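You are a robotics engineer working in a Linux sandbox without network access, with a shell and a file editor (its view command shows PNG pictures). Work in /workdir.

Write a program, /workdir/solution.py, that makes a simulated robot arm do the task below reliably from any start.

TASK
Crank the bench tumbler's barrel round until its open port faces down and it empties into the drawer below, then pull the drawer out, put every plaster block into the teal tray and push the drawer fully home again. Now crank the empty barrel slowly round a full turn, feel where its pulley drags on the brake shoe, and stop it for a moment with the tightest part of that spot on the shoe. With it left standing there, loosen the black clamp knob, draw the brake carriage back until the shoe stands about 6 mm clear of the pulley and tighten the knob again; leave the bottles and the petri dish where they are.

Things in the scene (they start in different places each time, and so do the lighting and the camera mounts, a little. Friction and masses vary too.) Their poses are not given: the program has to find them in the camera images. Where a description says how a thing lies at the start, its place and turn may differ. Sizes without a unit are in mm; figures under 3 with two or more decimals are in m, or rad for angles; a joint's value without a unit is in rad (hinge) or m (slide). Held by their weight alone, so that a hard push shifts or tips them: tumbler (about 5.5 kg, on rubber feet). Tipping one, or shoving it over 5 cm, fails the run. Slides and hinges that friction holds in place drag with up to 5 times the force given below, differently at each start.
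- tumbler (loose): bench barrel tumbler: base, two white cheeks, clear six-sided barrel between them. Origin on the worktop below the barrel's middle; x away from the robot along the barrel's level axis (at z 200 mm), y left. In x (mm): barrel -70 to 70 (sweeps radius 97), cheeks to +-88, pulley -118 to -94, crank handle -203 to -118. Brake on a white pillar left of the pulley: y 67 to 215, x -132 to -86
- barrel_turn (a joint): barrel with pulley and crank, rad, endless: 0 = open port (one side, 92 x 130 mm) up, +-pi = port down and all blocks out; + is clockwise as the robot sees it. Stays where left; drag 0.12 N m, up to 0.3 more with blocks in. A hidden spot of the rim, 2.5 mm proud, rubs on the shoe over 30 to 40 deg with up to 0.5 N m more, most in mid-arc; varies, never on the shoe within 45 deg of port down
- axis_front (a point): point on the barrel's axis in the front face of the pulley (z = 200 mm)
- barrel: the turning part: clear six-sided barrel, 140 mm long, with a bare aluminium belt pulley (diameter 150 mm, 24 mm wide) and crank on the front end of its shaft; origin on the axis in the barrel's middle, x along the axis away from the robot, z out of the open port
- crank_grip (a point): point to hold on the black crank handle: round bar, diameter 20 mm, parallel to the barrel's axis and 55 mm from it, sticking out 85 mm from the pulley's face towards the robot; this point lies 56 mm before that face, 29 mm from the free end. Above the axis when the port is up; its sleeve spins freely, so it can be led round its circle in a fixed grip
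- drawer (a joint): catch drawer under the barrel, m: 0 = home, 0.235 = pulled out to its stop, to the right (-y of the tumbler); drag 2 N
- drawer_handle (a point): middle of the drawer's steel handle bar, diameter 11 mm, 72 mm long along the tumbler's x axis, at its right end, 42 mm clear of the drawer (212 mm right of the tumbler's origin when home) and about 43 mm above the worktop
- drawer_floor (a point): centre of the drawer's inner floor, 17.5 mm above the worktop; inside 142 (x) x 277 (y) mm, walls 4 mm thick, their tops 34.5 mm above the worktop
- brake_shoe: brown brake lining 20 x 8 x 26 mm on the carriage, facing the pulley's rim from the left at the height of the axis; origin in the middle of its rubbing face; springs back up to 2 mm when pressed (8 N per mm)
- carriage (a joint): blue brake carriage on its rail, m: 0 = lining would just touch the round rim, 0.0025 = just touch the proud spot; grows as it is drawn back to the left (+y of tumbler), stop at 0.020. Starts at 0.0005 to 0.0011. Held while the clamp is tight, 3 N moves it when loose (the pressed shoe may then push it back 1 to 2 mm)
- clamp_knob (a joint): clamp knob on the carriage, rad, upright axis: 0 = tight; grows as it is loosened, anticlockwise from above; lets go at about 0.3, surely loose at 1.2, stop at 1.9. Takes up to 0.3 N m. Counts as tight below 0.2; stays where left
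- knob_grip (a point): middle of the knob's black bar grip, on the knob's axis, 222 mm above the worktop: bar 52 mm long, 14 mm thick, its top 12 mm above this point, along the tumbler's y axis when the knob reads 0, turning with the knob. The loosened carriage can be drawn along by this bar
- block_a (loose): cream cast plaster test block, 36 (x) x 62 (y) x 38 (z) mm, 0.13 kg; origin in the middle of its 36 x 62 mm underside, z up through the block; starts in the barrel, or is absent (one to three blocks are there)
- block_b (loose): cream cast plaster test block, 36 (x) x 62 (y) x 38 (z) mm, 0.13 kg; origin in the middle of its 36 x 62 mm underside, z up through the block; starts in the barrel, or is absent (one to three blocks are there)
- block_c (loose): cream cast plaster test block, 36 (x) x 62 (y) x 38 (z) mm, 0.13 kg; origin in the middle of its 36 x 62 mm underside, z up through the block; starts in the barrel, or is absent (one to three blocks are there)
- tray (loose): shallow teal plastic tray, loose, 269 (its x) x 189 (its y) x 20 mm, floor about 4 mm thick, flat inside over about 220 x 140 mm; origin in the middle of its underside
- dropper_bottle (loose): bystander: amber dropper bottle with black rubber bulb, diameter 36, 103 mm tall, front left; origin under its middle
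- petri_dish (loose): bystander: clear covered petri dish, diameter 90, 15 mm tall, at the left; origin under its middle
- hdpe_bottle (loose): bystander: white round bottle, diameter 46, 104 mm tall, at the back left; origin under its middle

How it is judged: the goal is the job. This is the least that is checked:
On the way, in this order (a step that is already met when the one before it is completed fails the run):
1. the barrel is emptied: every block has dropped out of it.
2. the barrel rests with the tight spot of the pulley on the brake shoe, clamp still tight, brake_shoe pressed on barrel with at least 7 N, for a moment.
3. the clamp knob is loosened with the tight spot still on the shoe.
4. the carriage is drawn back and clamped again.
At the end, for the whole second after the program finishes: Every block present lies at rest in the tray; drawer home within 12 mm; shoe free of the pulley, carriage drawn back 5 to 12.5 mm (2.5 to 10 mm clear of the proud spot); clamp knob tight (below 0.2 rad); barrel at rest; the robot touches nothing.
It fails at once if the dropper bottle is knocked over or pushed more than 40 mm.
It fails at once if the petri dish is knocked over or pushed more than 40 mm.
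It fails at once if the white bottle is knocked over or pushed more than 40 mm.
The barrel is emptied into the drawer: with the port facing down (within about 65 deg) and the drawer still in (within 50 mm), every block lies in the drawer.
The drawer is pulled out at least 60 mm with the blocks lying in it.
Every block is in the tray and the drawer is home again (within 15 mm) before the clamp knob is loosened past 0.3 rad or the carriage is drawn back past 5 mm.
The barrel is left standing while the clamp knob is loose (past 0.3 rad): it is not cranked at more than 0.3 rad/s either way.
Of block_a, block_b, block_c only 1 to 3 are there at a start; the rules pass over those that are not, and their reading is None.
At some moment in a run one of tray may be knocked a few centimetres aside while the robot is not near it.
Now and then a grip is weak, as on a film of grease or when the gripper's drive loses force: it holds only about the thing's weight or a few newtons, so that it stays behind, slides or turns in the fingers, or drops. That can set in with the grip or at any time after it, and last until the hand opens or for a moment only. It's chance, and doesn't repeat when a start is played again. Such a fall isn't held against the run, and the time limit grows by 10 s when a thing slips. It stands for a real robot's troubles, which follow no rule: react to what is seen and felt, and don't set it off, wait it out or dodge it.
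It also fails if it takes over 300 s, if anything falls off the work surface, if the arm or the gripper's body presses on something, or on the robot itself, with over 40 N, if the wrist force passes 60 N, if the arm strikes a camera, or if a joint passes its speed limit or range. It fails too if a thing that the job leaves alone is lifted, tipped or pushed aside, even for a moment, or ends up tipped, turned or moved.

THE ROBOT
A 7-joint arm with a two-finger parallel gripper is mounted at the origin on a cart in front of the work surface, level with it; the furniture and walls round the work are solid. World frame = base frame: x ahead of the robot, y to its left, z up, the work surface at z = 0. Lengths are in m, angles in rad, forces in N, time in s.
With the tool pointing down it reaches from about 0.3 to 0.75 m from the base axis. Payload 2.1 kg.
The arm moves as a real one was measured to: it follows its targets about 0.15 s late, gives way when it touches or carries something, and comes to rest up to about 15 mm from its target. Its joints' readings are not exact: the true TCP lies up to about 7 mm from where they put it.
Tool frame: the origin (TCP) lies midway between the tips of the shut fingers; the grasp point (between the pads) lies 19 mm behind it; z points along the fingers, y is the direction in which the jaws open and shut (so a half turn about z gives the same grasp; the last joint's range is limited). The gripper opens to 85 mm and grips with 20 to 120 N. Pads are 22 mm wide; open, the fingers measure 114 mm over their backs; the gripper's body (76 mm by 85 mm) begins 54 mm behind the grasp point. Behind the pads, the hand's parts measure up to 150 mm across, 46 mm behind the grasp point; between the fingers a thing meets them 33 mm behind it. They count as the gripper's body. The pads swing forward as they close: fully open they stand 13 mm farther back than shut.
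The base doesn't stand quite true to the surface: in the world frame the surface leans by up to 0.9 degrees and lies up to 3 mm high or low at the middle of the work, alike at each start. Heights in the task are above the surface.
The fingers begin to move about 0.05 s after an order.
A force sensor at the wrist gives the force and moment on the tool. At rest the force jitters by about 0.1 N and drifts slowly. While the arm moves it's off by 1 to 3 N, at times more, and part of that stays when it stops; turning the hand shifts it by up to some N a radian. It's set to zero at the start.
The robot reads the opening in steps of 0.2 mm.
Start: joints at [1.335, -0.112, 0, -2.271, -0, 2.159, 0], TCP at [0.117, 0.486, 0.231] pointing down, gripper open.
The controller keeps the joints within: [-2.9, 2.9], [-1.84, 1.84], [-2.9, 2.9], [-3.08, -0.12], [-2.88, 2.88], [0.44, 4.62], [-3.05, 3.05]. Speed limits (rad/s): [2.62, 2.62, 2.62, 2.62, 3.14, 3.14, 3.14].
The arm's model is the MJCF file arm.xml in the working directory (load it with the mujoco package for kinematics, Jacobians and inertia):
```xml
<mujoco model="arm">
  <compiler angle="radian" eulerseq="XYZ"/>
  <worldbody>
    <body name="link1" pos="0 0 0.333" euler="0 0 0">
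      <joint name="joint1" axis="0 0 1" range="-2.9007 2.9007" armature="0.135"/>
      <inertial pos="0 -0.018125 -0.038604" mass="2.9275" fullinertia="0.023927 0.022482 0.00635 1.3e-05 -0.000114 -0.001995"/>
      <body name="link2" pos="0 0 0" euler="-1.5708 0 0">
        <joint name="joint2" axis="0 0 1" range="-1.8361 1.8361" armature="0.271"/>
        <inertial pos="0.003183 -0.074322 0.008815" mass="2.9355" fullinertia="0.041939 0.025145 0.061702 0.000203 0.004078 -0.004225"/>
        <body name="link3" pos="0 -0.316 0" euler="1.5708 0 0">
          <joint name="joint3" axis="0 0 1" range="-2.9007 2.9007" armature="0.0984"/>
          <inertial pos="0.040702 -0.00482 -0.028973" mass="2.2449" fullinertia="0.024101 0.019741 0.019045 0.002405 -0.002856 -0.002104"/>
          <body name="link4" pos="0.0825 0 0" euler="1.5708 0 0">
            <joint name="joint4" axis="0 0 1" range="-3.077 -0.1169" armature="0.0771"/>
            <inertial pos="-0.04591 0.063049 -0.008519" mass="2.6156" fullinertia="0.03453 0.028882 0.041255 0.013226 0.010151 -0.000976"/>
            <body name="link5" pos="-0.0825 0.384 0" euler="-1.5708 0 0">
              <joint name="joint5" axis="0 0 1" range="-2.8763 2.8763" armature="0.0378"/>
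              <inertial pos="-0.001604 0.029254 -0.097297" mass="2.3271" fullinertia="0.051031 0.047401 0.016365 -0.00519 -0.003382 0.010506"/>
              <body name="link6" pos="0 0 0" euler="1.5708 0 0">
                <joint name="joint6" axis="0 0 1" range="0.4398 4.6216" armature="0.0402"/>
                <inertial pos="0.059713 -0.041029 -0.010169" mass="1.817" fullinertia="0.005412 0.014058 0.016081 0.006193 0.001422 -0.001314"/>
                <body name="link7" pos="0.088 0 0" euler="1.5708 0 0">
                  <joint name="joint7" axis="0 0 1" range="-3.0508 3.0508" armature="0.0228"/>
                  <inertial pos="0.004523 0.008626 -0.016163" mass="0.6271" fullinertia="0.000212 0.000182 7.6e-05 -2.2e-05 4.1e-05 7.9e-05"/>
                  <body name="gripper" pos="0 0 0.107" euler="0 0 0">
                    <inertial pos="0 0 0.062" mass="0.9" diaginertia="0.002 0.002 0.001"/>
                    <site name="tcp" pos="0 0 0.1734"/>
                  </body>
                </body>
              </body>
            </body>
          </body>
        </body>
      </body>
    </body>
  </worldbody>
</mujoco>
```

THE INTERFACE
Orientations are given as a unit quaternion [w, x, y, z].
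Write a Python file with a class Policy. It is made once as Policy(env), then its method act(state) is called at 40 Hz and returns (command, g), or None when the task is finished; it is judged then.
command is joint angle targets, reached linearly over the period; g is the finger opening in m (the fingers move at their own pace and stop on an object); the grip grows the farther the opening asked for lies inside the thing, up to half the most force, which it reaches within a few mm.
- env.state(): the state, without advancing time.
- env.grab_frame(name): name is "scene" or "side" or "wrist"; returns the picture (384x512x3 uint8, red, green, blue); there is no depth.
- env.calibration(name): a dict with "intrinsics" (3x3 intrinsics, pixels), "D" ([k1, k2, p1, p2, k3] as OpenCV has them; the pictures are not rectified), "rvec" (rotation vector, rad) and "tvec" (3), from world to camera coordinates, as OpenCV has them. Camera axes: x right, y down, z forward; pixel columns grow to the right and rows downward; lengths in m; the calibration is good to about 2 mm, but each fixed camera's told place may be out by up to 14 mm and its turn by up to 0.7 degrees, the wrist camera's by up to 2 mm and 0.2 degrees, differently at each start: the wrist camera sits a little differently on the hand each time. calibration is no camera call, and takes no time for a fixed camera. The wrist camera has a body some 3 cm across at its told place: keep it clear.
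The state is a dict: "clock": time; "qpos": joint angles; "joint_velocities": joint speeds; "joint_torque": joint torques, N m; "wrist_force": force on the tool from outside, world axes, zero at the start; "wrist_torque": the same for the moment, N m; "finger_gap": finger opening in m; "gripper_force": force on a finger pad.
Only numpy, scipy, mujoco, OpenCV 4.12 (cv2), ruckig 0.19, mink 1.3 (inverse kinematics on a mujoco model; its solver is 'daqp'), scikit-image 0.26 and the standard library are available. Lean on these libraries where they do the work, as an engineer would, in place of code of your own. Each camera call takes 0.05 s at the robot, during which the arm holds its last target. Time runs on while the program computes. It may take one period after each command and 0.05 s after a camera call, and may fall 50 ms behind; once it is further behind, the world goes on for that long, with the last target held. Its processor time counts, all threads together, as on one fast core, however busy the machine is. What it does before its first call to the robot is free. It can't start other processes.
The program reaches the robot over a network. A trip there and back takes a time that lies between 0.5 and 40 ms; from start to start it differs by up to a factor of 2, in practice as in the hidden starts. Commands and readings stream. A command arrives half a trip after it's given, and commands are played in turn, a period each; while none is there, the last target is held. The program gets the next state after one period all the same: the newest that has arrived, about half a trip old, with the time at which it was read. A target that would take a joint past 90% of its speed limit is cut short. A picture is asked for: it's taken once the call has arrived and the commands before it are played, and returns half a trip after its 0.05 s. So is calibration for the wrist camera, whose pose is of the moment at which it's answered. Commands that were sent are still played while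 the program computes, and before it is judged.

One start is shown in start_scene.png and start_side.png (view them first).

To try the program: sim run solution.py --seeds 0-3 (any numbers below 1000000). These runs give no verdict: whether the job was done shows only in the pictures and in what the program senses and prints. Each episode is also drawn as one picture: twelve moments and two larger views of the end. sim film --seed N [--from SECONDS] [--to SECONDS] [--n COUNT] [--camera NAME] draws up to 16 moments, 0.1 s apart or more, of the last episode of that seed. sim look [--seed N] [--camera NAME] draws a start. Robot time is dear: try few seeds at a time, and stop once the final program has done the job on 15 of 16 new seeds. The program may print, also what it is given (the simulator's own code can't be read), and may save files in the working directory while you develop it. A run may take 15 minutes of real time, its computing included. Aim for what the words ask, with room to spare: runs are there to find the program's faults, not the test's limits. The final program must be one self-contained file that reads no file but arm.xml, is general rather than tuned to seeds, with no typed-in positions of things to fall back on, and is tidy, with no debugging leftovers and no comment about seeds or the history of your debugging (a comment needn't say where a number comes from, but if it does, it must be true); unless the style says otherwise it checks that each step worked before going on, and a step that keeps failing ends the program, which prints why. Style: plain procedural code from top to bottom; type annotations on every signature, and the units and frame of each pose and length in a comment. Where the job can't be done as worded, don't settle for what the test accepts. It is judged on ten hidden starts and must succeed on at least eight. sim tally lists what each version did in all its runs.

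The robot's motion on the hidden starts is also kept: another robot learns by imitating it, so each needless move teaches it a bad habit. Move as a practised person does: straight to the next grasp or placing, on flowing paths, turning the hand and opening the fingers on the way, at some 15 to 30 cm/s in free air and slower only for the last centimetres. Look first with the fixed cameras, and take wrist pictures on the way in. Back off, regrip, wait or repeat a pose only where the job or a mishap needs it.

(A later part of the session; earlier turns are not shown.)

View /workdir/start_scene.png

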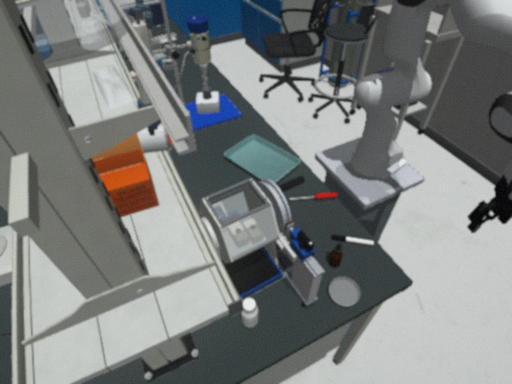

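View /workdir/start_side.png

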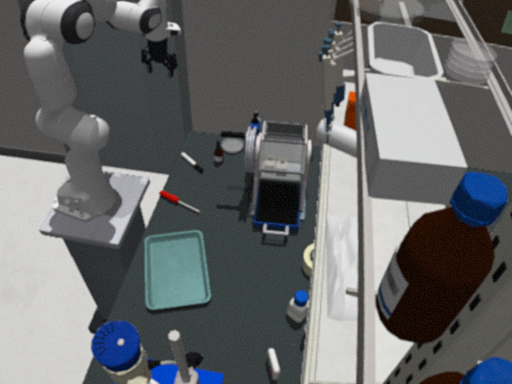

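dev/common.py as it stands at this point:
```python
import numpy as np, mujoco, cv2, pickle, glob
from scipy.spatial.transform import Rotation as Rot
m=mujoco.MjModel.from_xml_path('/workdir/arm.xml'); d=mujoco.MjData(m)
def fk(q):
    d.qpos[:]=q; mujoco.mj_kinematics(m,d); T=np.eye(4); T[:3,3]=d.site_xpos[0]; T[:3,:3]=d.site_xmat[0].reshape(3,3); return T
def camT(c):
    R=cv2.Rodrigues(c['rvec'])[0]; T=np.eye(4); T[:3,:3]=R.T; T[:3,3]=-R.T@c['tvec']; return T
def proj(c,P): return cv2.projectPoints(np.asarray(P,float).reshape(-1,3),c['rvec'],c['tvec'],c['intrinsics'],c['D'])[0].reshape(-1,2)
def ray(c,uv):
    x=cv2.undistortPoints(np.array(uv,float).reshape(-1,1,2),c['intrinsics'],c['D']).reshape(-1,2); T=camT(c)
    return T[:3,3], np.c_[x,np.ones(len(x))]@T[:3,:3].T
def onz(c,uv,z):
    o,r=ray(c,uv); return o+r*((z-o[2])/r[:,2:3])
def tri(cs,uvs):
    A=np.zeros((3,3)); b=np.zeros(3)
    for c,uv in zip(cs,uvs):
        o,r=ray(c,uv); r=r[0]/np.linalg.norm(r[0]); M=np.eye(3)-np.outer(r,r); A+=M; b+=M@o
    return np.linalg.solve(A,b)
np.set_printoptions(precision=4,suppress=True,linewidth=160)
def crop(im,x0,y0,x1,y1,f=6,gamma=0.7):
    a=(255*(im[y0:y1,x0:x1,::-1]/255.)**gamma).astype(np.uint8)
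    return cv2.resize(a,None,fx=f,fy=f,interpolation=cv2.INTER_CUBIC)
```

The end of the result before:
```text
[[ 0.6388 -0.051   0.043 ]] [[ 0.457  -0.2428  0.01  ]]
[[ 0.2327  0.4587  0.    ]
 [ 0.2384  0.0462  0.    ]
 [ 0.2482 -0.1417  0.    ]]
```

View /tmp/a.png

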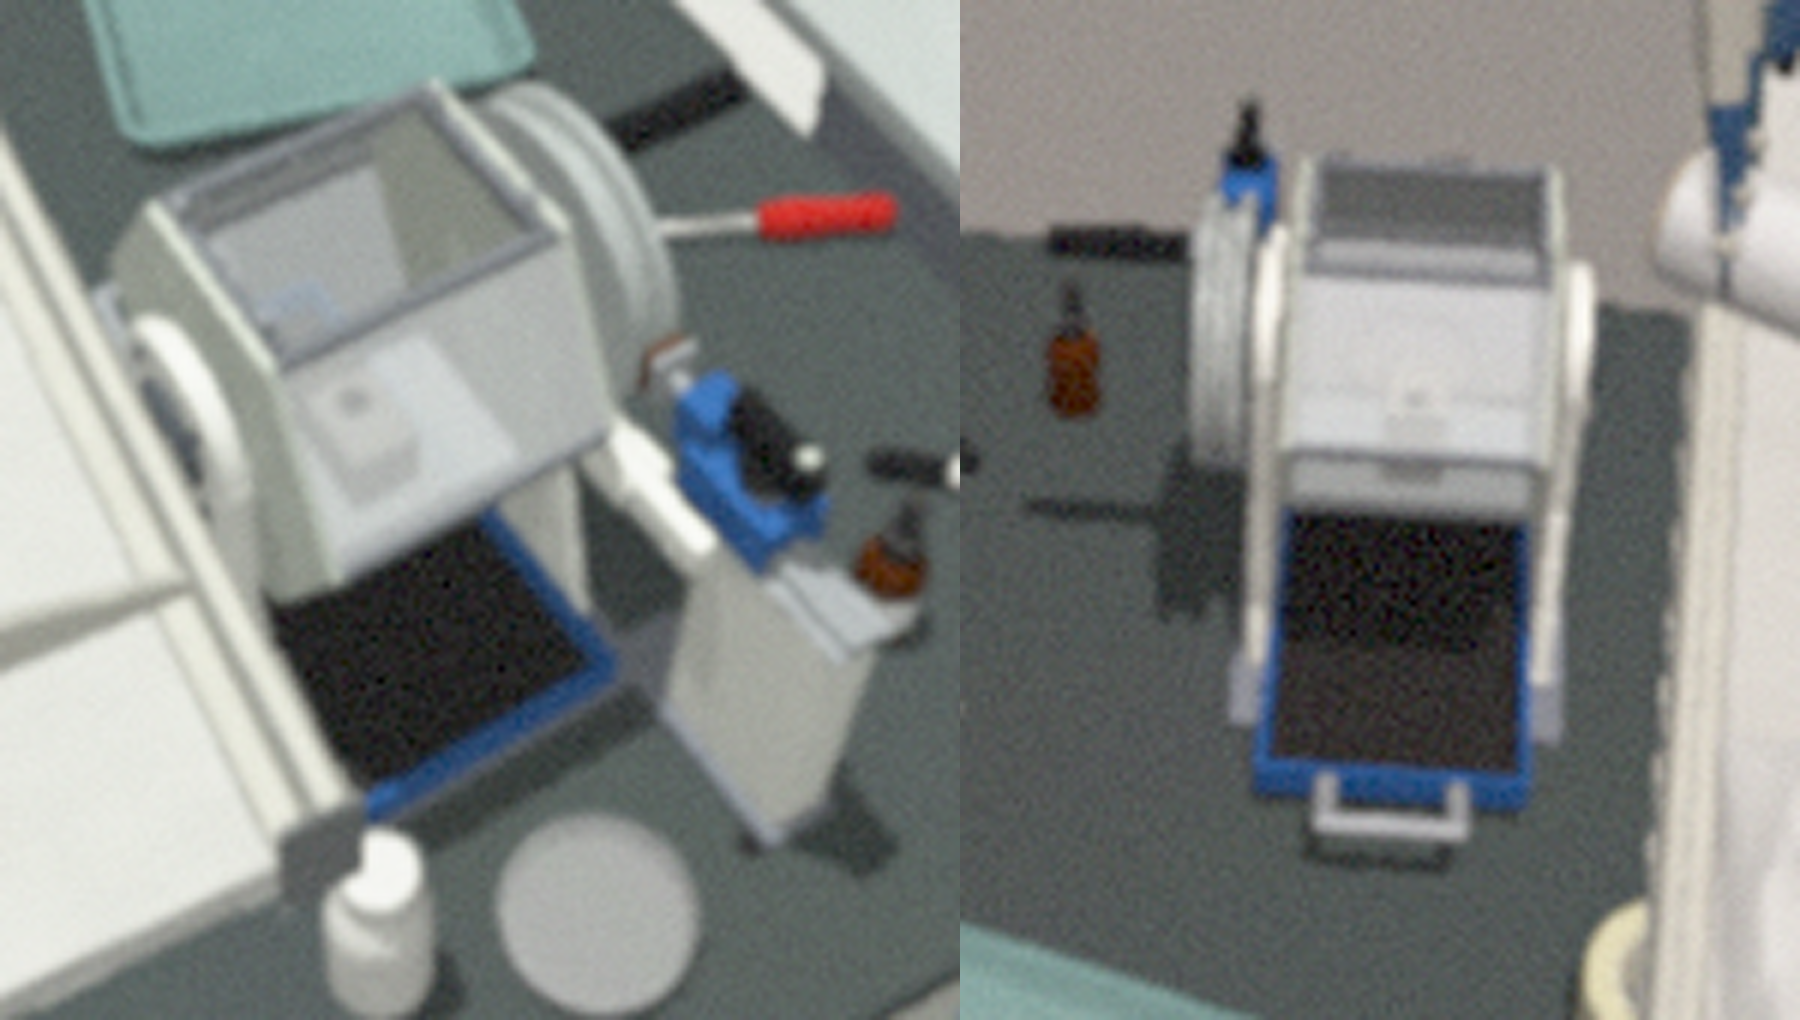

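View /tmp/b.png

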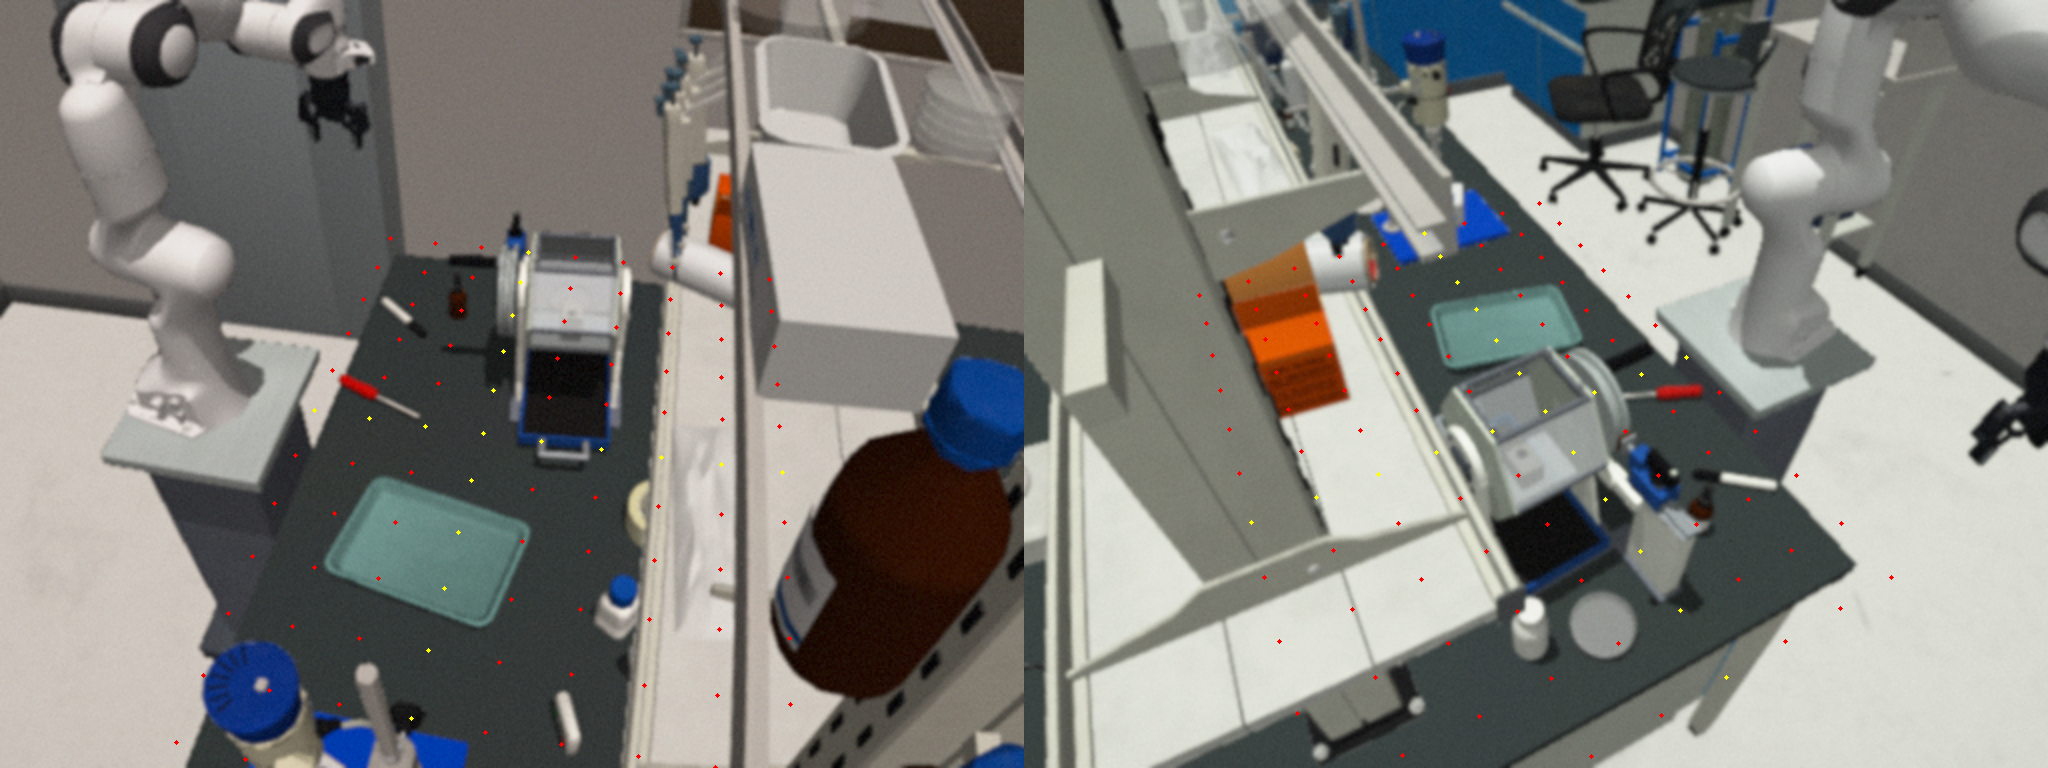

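```bash
cd /workdir; cat > dev/probe1.py <<'E'
import numpy as np, pickle, time, mujoco, mink
from scipy.spatial.transform import Rotation as Rot
m=mujoco.MjModel.from_xml_path('arm.xml')
def pose(p,yaw,tilt,roll=0):
    R=Rot.from_euler('ZYX',[yaw,-tilt,np.pi+roll]).as_matrix(); T=np.eye(4); T[:3,:3]=R; T[:3,3]=p; return T
class Policy:
    def __init__(s, env):
        s.env=env; s.log=[]; s.pics=[]; s.gen=s.run(); s.st=env.state()
        s.cfg=mink.Configuration(m); s.cfg.update(s.st['qpos'])
        s.task=mink.FrameTask('tcp','site',1.,.3); s.post=mink.PostureTask(m,cost=[0,0,.01,0,0,0,0]); s.post.set_target(np.zeros(7))
        s.x=np.array([.1168,.4861,.2298,1.335,0,0])
    def ik(s,T):
        s.task.set_target(mink.SE3.from_matrix(T))
        for _ in range(2): s.cfg.integrate_inplace(mink.solve_ik(s.cfg,[s.task,s.post],.025,'daqp',damping=1e-6),.025)
        return s.cfg.q.copy()
    def go(s,x,T,wait=.8,pic=True):
        x=np.array(x,float); n=int(T*40)
        for i in range(1,n+1):
            u=i/n; u=u**3*(10-15*u+6*u*u); y=s.x+(x-s.x)*u
            q=s.ik(pose(y[:3],*y[3:])); yield q
        s.x=x
        for i in range(int(wait*40)): yield q
        if pic:
            t0=s.env.state()['clock']; im=s.env.grab_frame('wrist'); t1=s.env.state()['clock']; c=s.env.calibration('wrist')
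            s.pics.append((im,c,s.env.state())); print(t0,t1,s.env.state()['clock'])
    def run(s):
        yield from s.go([.3,.35,.42,.6,.2,0],2,pic=False,wait=0)
        yield from s.go([.40,.2,.38,.1,.35,0],2)
        yield from s.go([.43,.15,.33,.1,.35,0],1)
        yield from s.go([.36,.15,.26,.1,.35,0],1)
        yield from s.go([.36,.15,.40,.1,.35,0],1,pic=False,wait=0)
        yield from s.go([.50,.29,.38,.1,0,0],1.5)
        yield from s.go([.50,.29,.29,.1,0,0],1)
        yield from s.go([.46,.33,.33,.1,0.2,-.3],1)
        yield from s.go([.50,.29,.36,1.2,0,0],1.5)
        yield from s.go([.55,.14,.40,.1,0,0],2)
        yield from s.go([.58,-.1,.34,.1,0,0],2)
        yield from s.go([.60,-.08,.18,.1,0.1,0],1.5)
        yield from s.go([.60,-.1,.12,.1,0.1,.3],1.5)
        yield from s.go([.48,-.24,.22,.1,0.,0],1.5)
        yield from s.go([.48,-.1,.35,.1,0.6,0],1.5)
        s.pics.append((s.env.grab_frame('side'),s.env.calibration('side'),s.env.state()))
        s.pics.append((s.env.grab_frame('scene'),s.env.calibration('scene'),s.env.state()))
    def act(s, st):
        s.st=st
        q=next(s.gen,None)
        if q is None:
            pickle.dump((s.log,s.pics),open('data/probe1.pkl','wb')); return None
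        s.log.append((st,q)); return q,.085
E
time sim run dev/probe1.py --seeds 1; cd dev; python -c "
from common import *
log,pics=pickle.load(open('../data/probe1.pkl','rb'))
for im,c,st in pics[:-2]:
    H=np.linalg.inv(fk(st['qpos']))@camT(c); print(H[:3,3],Rot.from_matrix(H[:3,:3]).as_rotvec(), st['wrist_force'],st['wrist_torque'])
ims=[p[0][:,:,::-1] for p in pics]; ims+= [ims[0]*0]*(16-len(ims))
cv2.imwrite('/tmp/a.png',np.vstack([np.hstack(ims[i:i+4]) for i in range(0,16,4)]))
import matplotlib
"
```

View /tmp/a.png

```text
seed 1: ran (34.75 s, 0.07 s of it while the program computed)
  peaks (forces smoothed over 0.04 s; joint_speed as a share of its limit): {'wrist_N': 1.55, 'joint_speed': 0.62}
  printed:
    4.8 4.8667 4.8667
    6.6667 6.725 6.7333
    8.5333 8.6 8.6
    11.9 11.9583 11.9667
    13.7667 13.825 13.8333
    15.6333 15.7 15.7
    18.0 18.0583 18.0667
    20.8667 20.9333 20.9333
    23.7333 23.7917 23.8
    26.1 26.1583 26.1667
    28.4667 28.5333 28.5333
    30.8333 30.8917 30.9
    33.2 33.2667 33.2667
seed 1 drawn, picture: /workdir/pics/film_9_1.png
1 run
[-0.0713 -0.0089 -0.1427] [-0.2253  0.2237 -1.5601] [-1.0515  0.1509 -0.3954] [-0.0013  0.3991  0.0004]
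[-0.0713 -0.0089 -0.1427] [-0.2253  0.2237 -1.5601] [-1.4394  0.1482 -0.1088] [0.024  0.4182 0.0065]
[-0.0713 -0.0089 -0.1427] [-0.2253  0.2237 -1.5601] [-0.9627  0.0897 -0.1562] [0.017  0.3968 0.0014]
[-0.0713 -0.009  -0.1427] [-0.2253  0.2237 -1.5601] [-0.7511 -0.0985 -0.0448] [ 0.0469  0.0167 -0.0038]
[-0.0713 -0.0089 -0.1427] [-0.2253  0.2237 -1.5601] [-0.8374 -0.0768  0.1849] [ 0.0776 -0.0353  0.0029]
[-0.0713 -0.0089 -0.1427] [-0.2253  0.2238 -1.5601] [-1.0974 -0.0686 -0.0895] [ 0.3826  0.2645 -0.0047]
[-0.0713 -0.0089 -0.1427] [-0.2253  0.2237 -1.5601] [-0.1602  0.202   0.0676] [-0.0042  0.0392  0.0033]
[-0.0713 -0.0089 -0.1427] [-0.2253  0.2237 -1.5601] [-0.8545  0.0215 -0.136 ] [ 0.0528  0.0245 -0.004 ]
[-0.0713 -0.0089 -0.1427] [-0.2253  0.2237 -1.5601] [-0.9344  0.3662  0.1811] [ 0.0526 -0.0215  0.0038]
[-0.0713 -0.0089 -0.1427] [-0.2253  0.2237 -1.5601] [-0.9705  0.1272  0.0549] [0.0424 0.1022 0.0036]
[-0.0713 -0.0089 -0.1427] [-0.2253  0.2237 -1.5601] [-0.9166 -0.1057 -0.1677] [-0.3312  0.1126  0.0043]
[-0.0713 -0.0089 -0.1427] [-0.2253  0.2237 -1.5601] [-0.8392  0.1907 -0.0421] [ 0.0206  0.0299 -0.0011]
[-0.0713 -0.0089 -0.1427] [-0.2253  0.2237 -1.5601] [-1.2251 -0.1656 -0.4921] [-0.0233  0.7099  0.0033]

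real	1m30.281s
user	0m0.050s
sys	0m0.016s
Traceback (most recent call last):
  File "<string>", line 8, in <module>
    import matplotlib
ModuleNotFoundError: No module named 'matplotlib'
```

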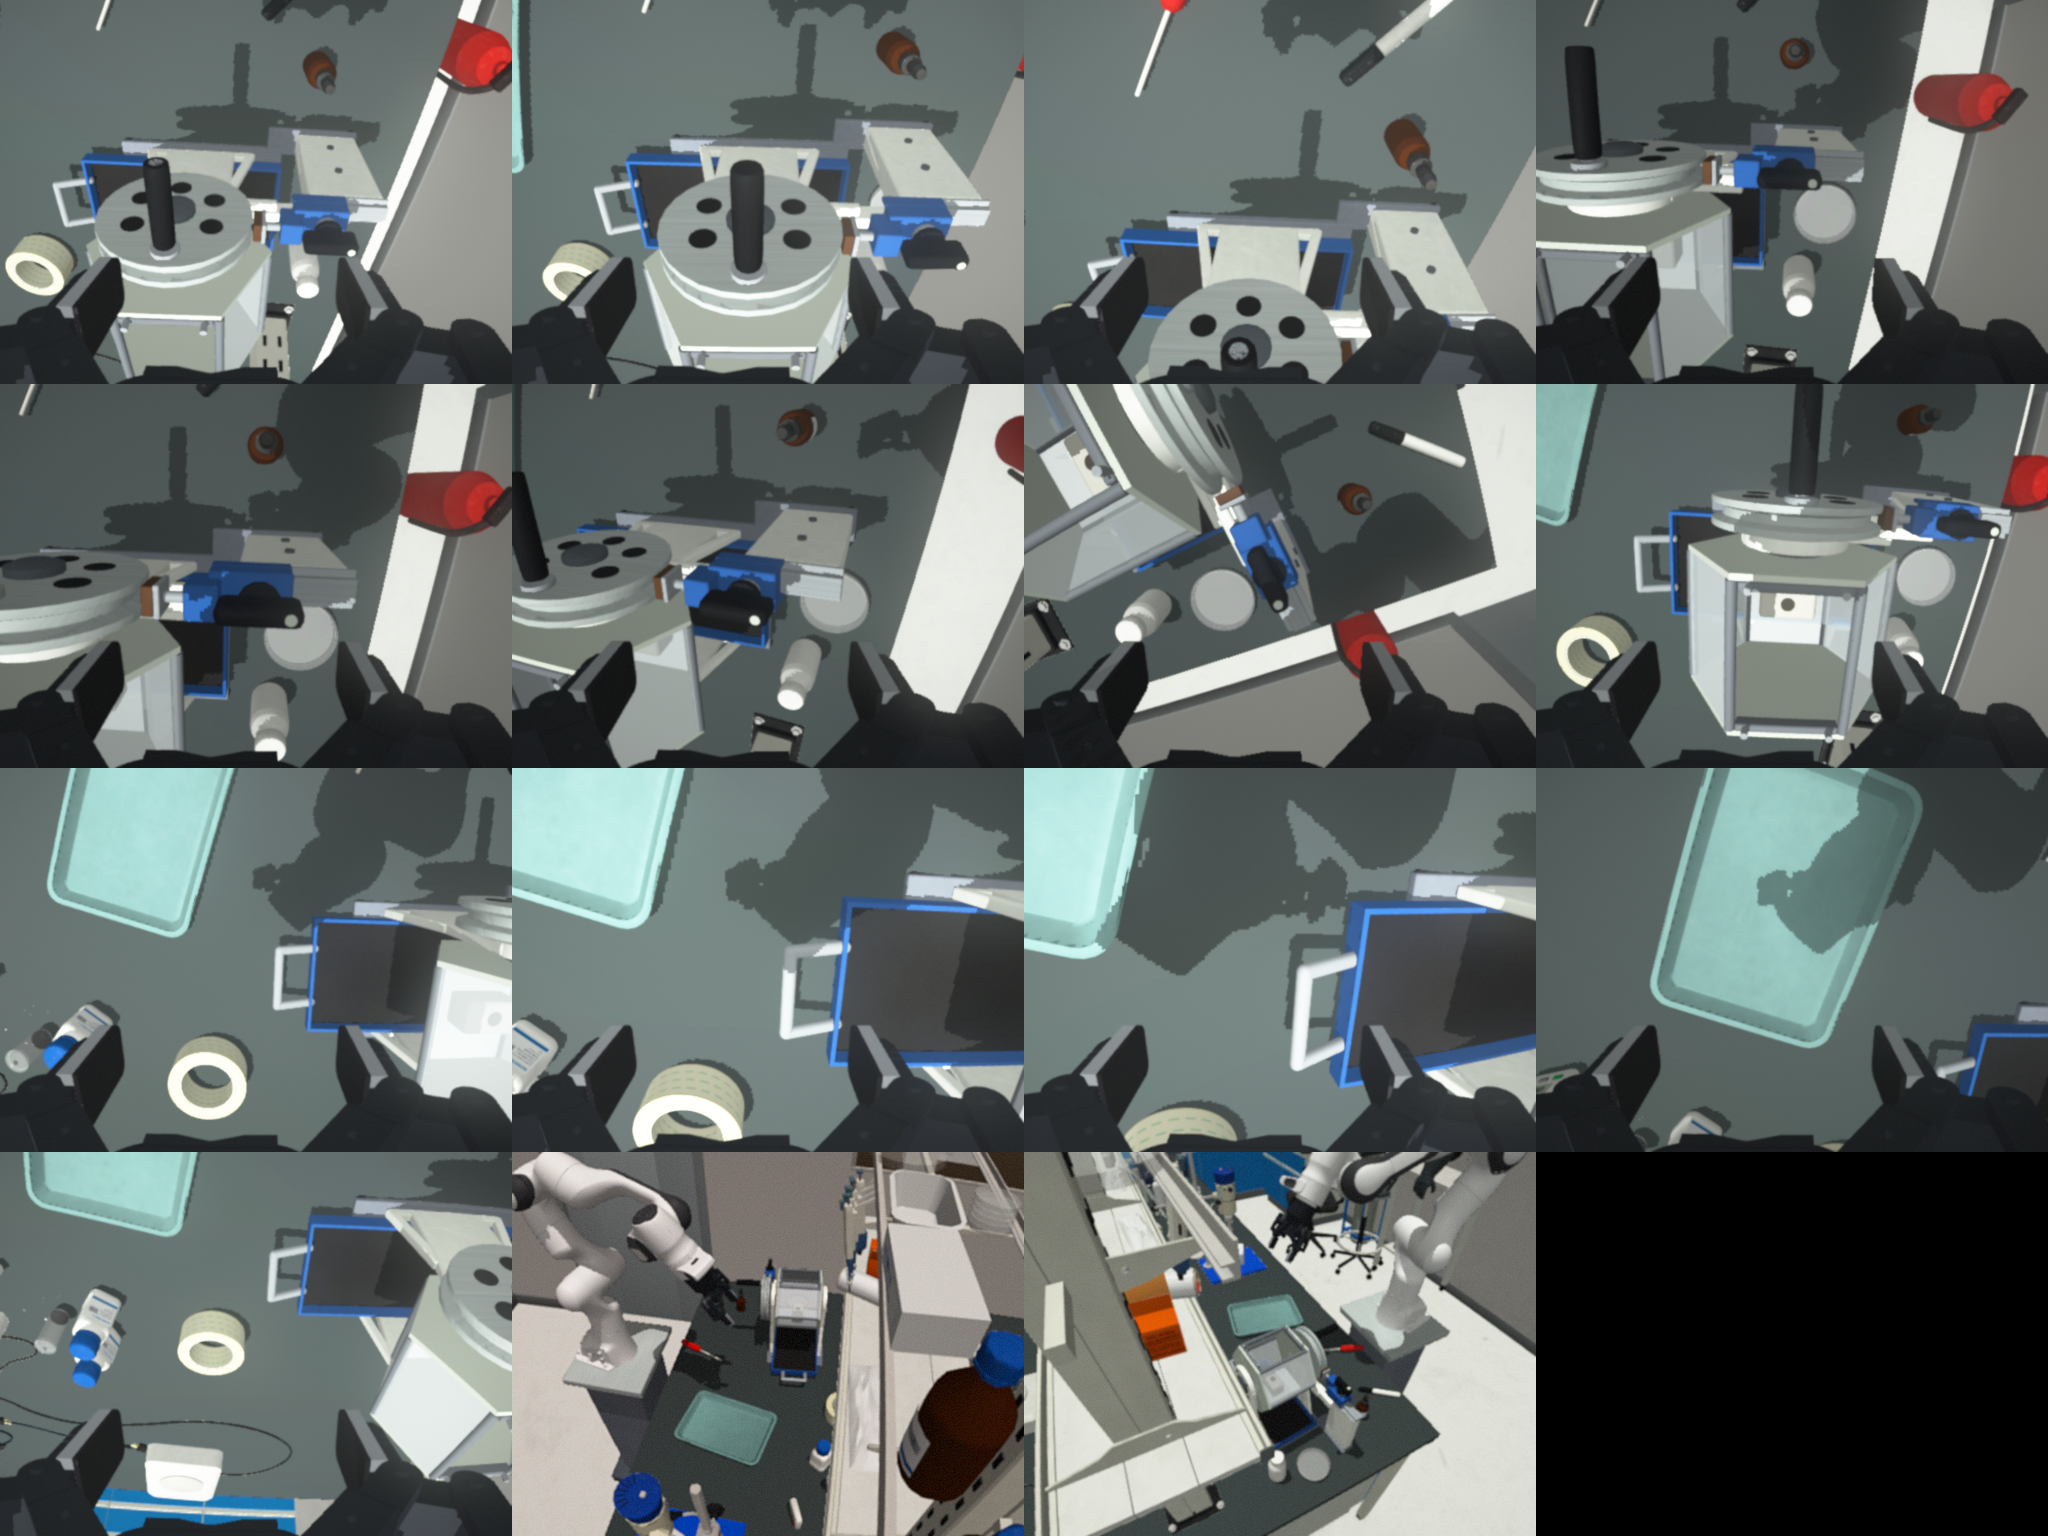

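```bash
cd /workdir/dev; cat >> common.py <<'E'
def plot(fn,panels,W=1600,H=260):
    cols=[(0,0,220),(0,150,0),(220,0,0),(0,150,200),(180,0,180),(150,150,0),(0,0,0)]
    out=[]
    for title,x,Y in panels:
        x=np.asarray(x,float); Y=np.asarray(Y,float).reshape(len(x),-1); im=np.full((H,W,3),255,np.uint8)
        lo,hi=np.nanmin(Y),np.nanmax(Y); hi+=1e-9; x0,x1=x.min(),x.max()
        fx=lambda v:60+(v-x0)/(x1-x0)*(W-70); fy=lambda v:H-20-(v-lo)/(hi-lo)*(H-35)
        def ticks(a,b,n):
            s=10**np.floor(np.log10((b-a)/n)); s*=[k for k in (1,2,5,10) if (b-a)/(s*k)<=n][0]; return np.arange(np.ceil(a/s)*s,b,s)
        for v in ticks(lo,hi,8): cv2.line(im,(60,int(fy(v))),(W,int(fy(v))),(225,225,225)); cv2.putText(im,'%.4g'%round(v,8),(2,int(fy(v))+4),0,.4,(0,0,0))
        for v in ticks(x0,x1,25): cv2.line(im,(int(fx(v)),0),(int(fx(v)),H-20),(225,225,225)); cv2.putText(im,'%.4g'%round(v,8),(int(fx(v))-8,H-5),0,.4,(0,0,0))
        for k in range(Y.shape[1]): cv2.polylines(im,[np.c_[fx(x),fy(Y[:,k])].astype(np.int32)],False,cols[k%7],1,cv2.LINE_AA)
        cv2.putText(im,title,(70,14),0,.5,(0,0,0)); out.append(im)
    cv2.imwrite(fn,np.vstack(out))
E
python -c "
from common import *
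log,pics=pickle.load(open('../data/probe1.pkl','rb'))
t=np.array([s['clock'] for s,_ in log]); q=np.array([s['qpos'] for s,_ in log]); c=np.array([c for _,c in log])
P=np.array([fk(x)[:3,3] for x in q]); C=np.array([fk(x)[:3,3] for x in c])
L=7
cl=np.r_[np.repeat(c[:1],L,0),c[:-L]]; Cl=np.r_[np.repeat(C[:1],L,0),C[:-L]]
plot('/tmp/b.png',[('pos',t,C),('err mm (lagged)',t,(P-Cl)*1e3),('joint err',t,q-cl),('F',t,[s['wrist_force'] for s,_ in log]),('M',t,[s['wrist_torque'] for s,_ in log])])
cv2.imwrite('/tmp/a.png',np.vstack([np.hstack([crop(pics[1][0],100,100,500,340,3,.8),crop(pics[0][0],40,100,440,340,3,.8)[:,:800]]),np.hstack([crop(pics[4][0],100,120,350,280,4,.7),crop(pics[5][0],110,120,360,280,4,.7)])]))
"
```

View /tmp/b.png

View /tmp/a.png

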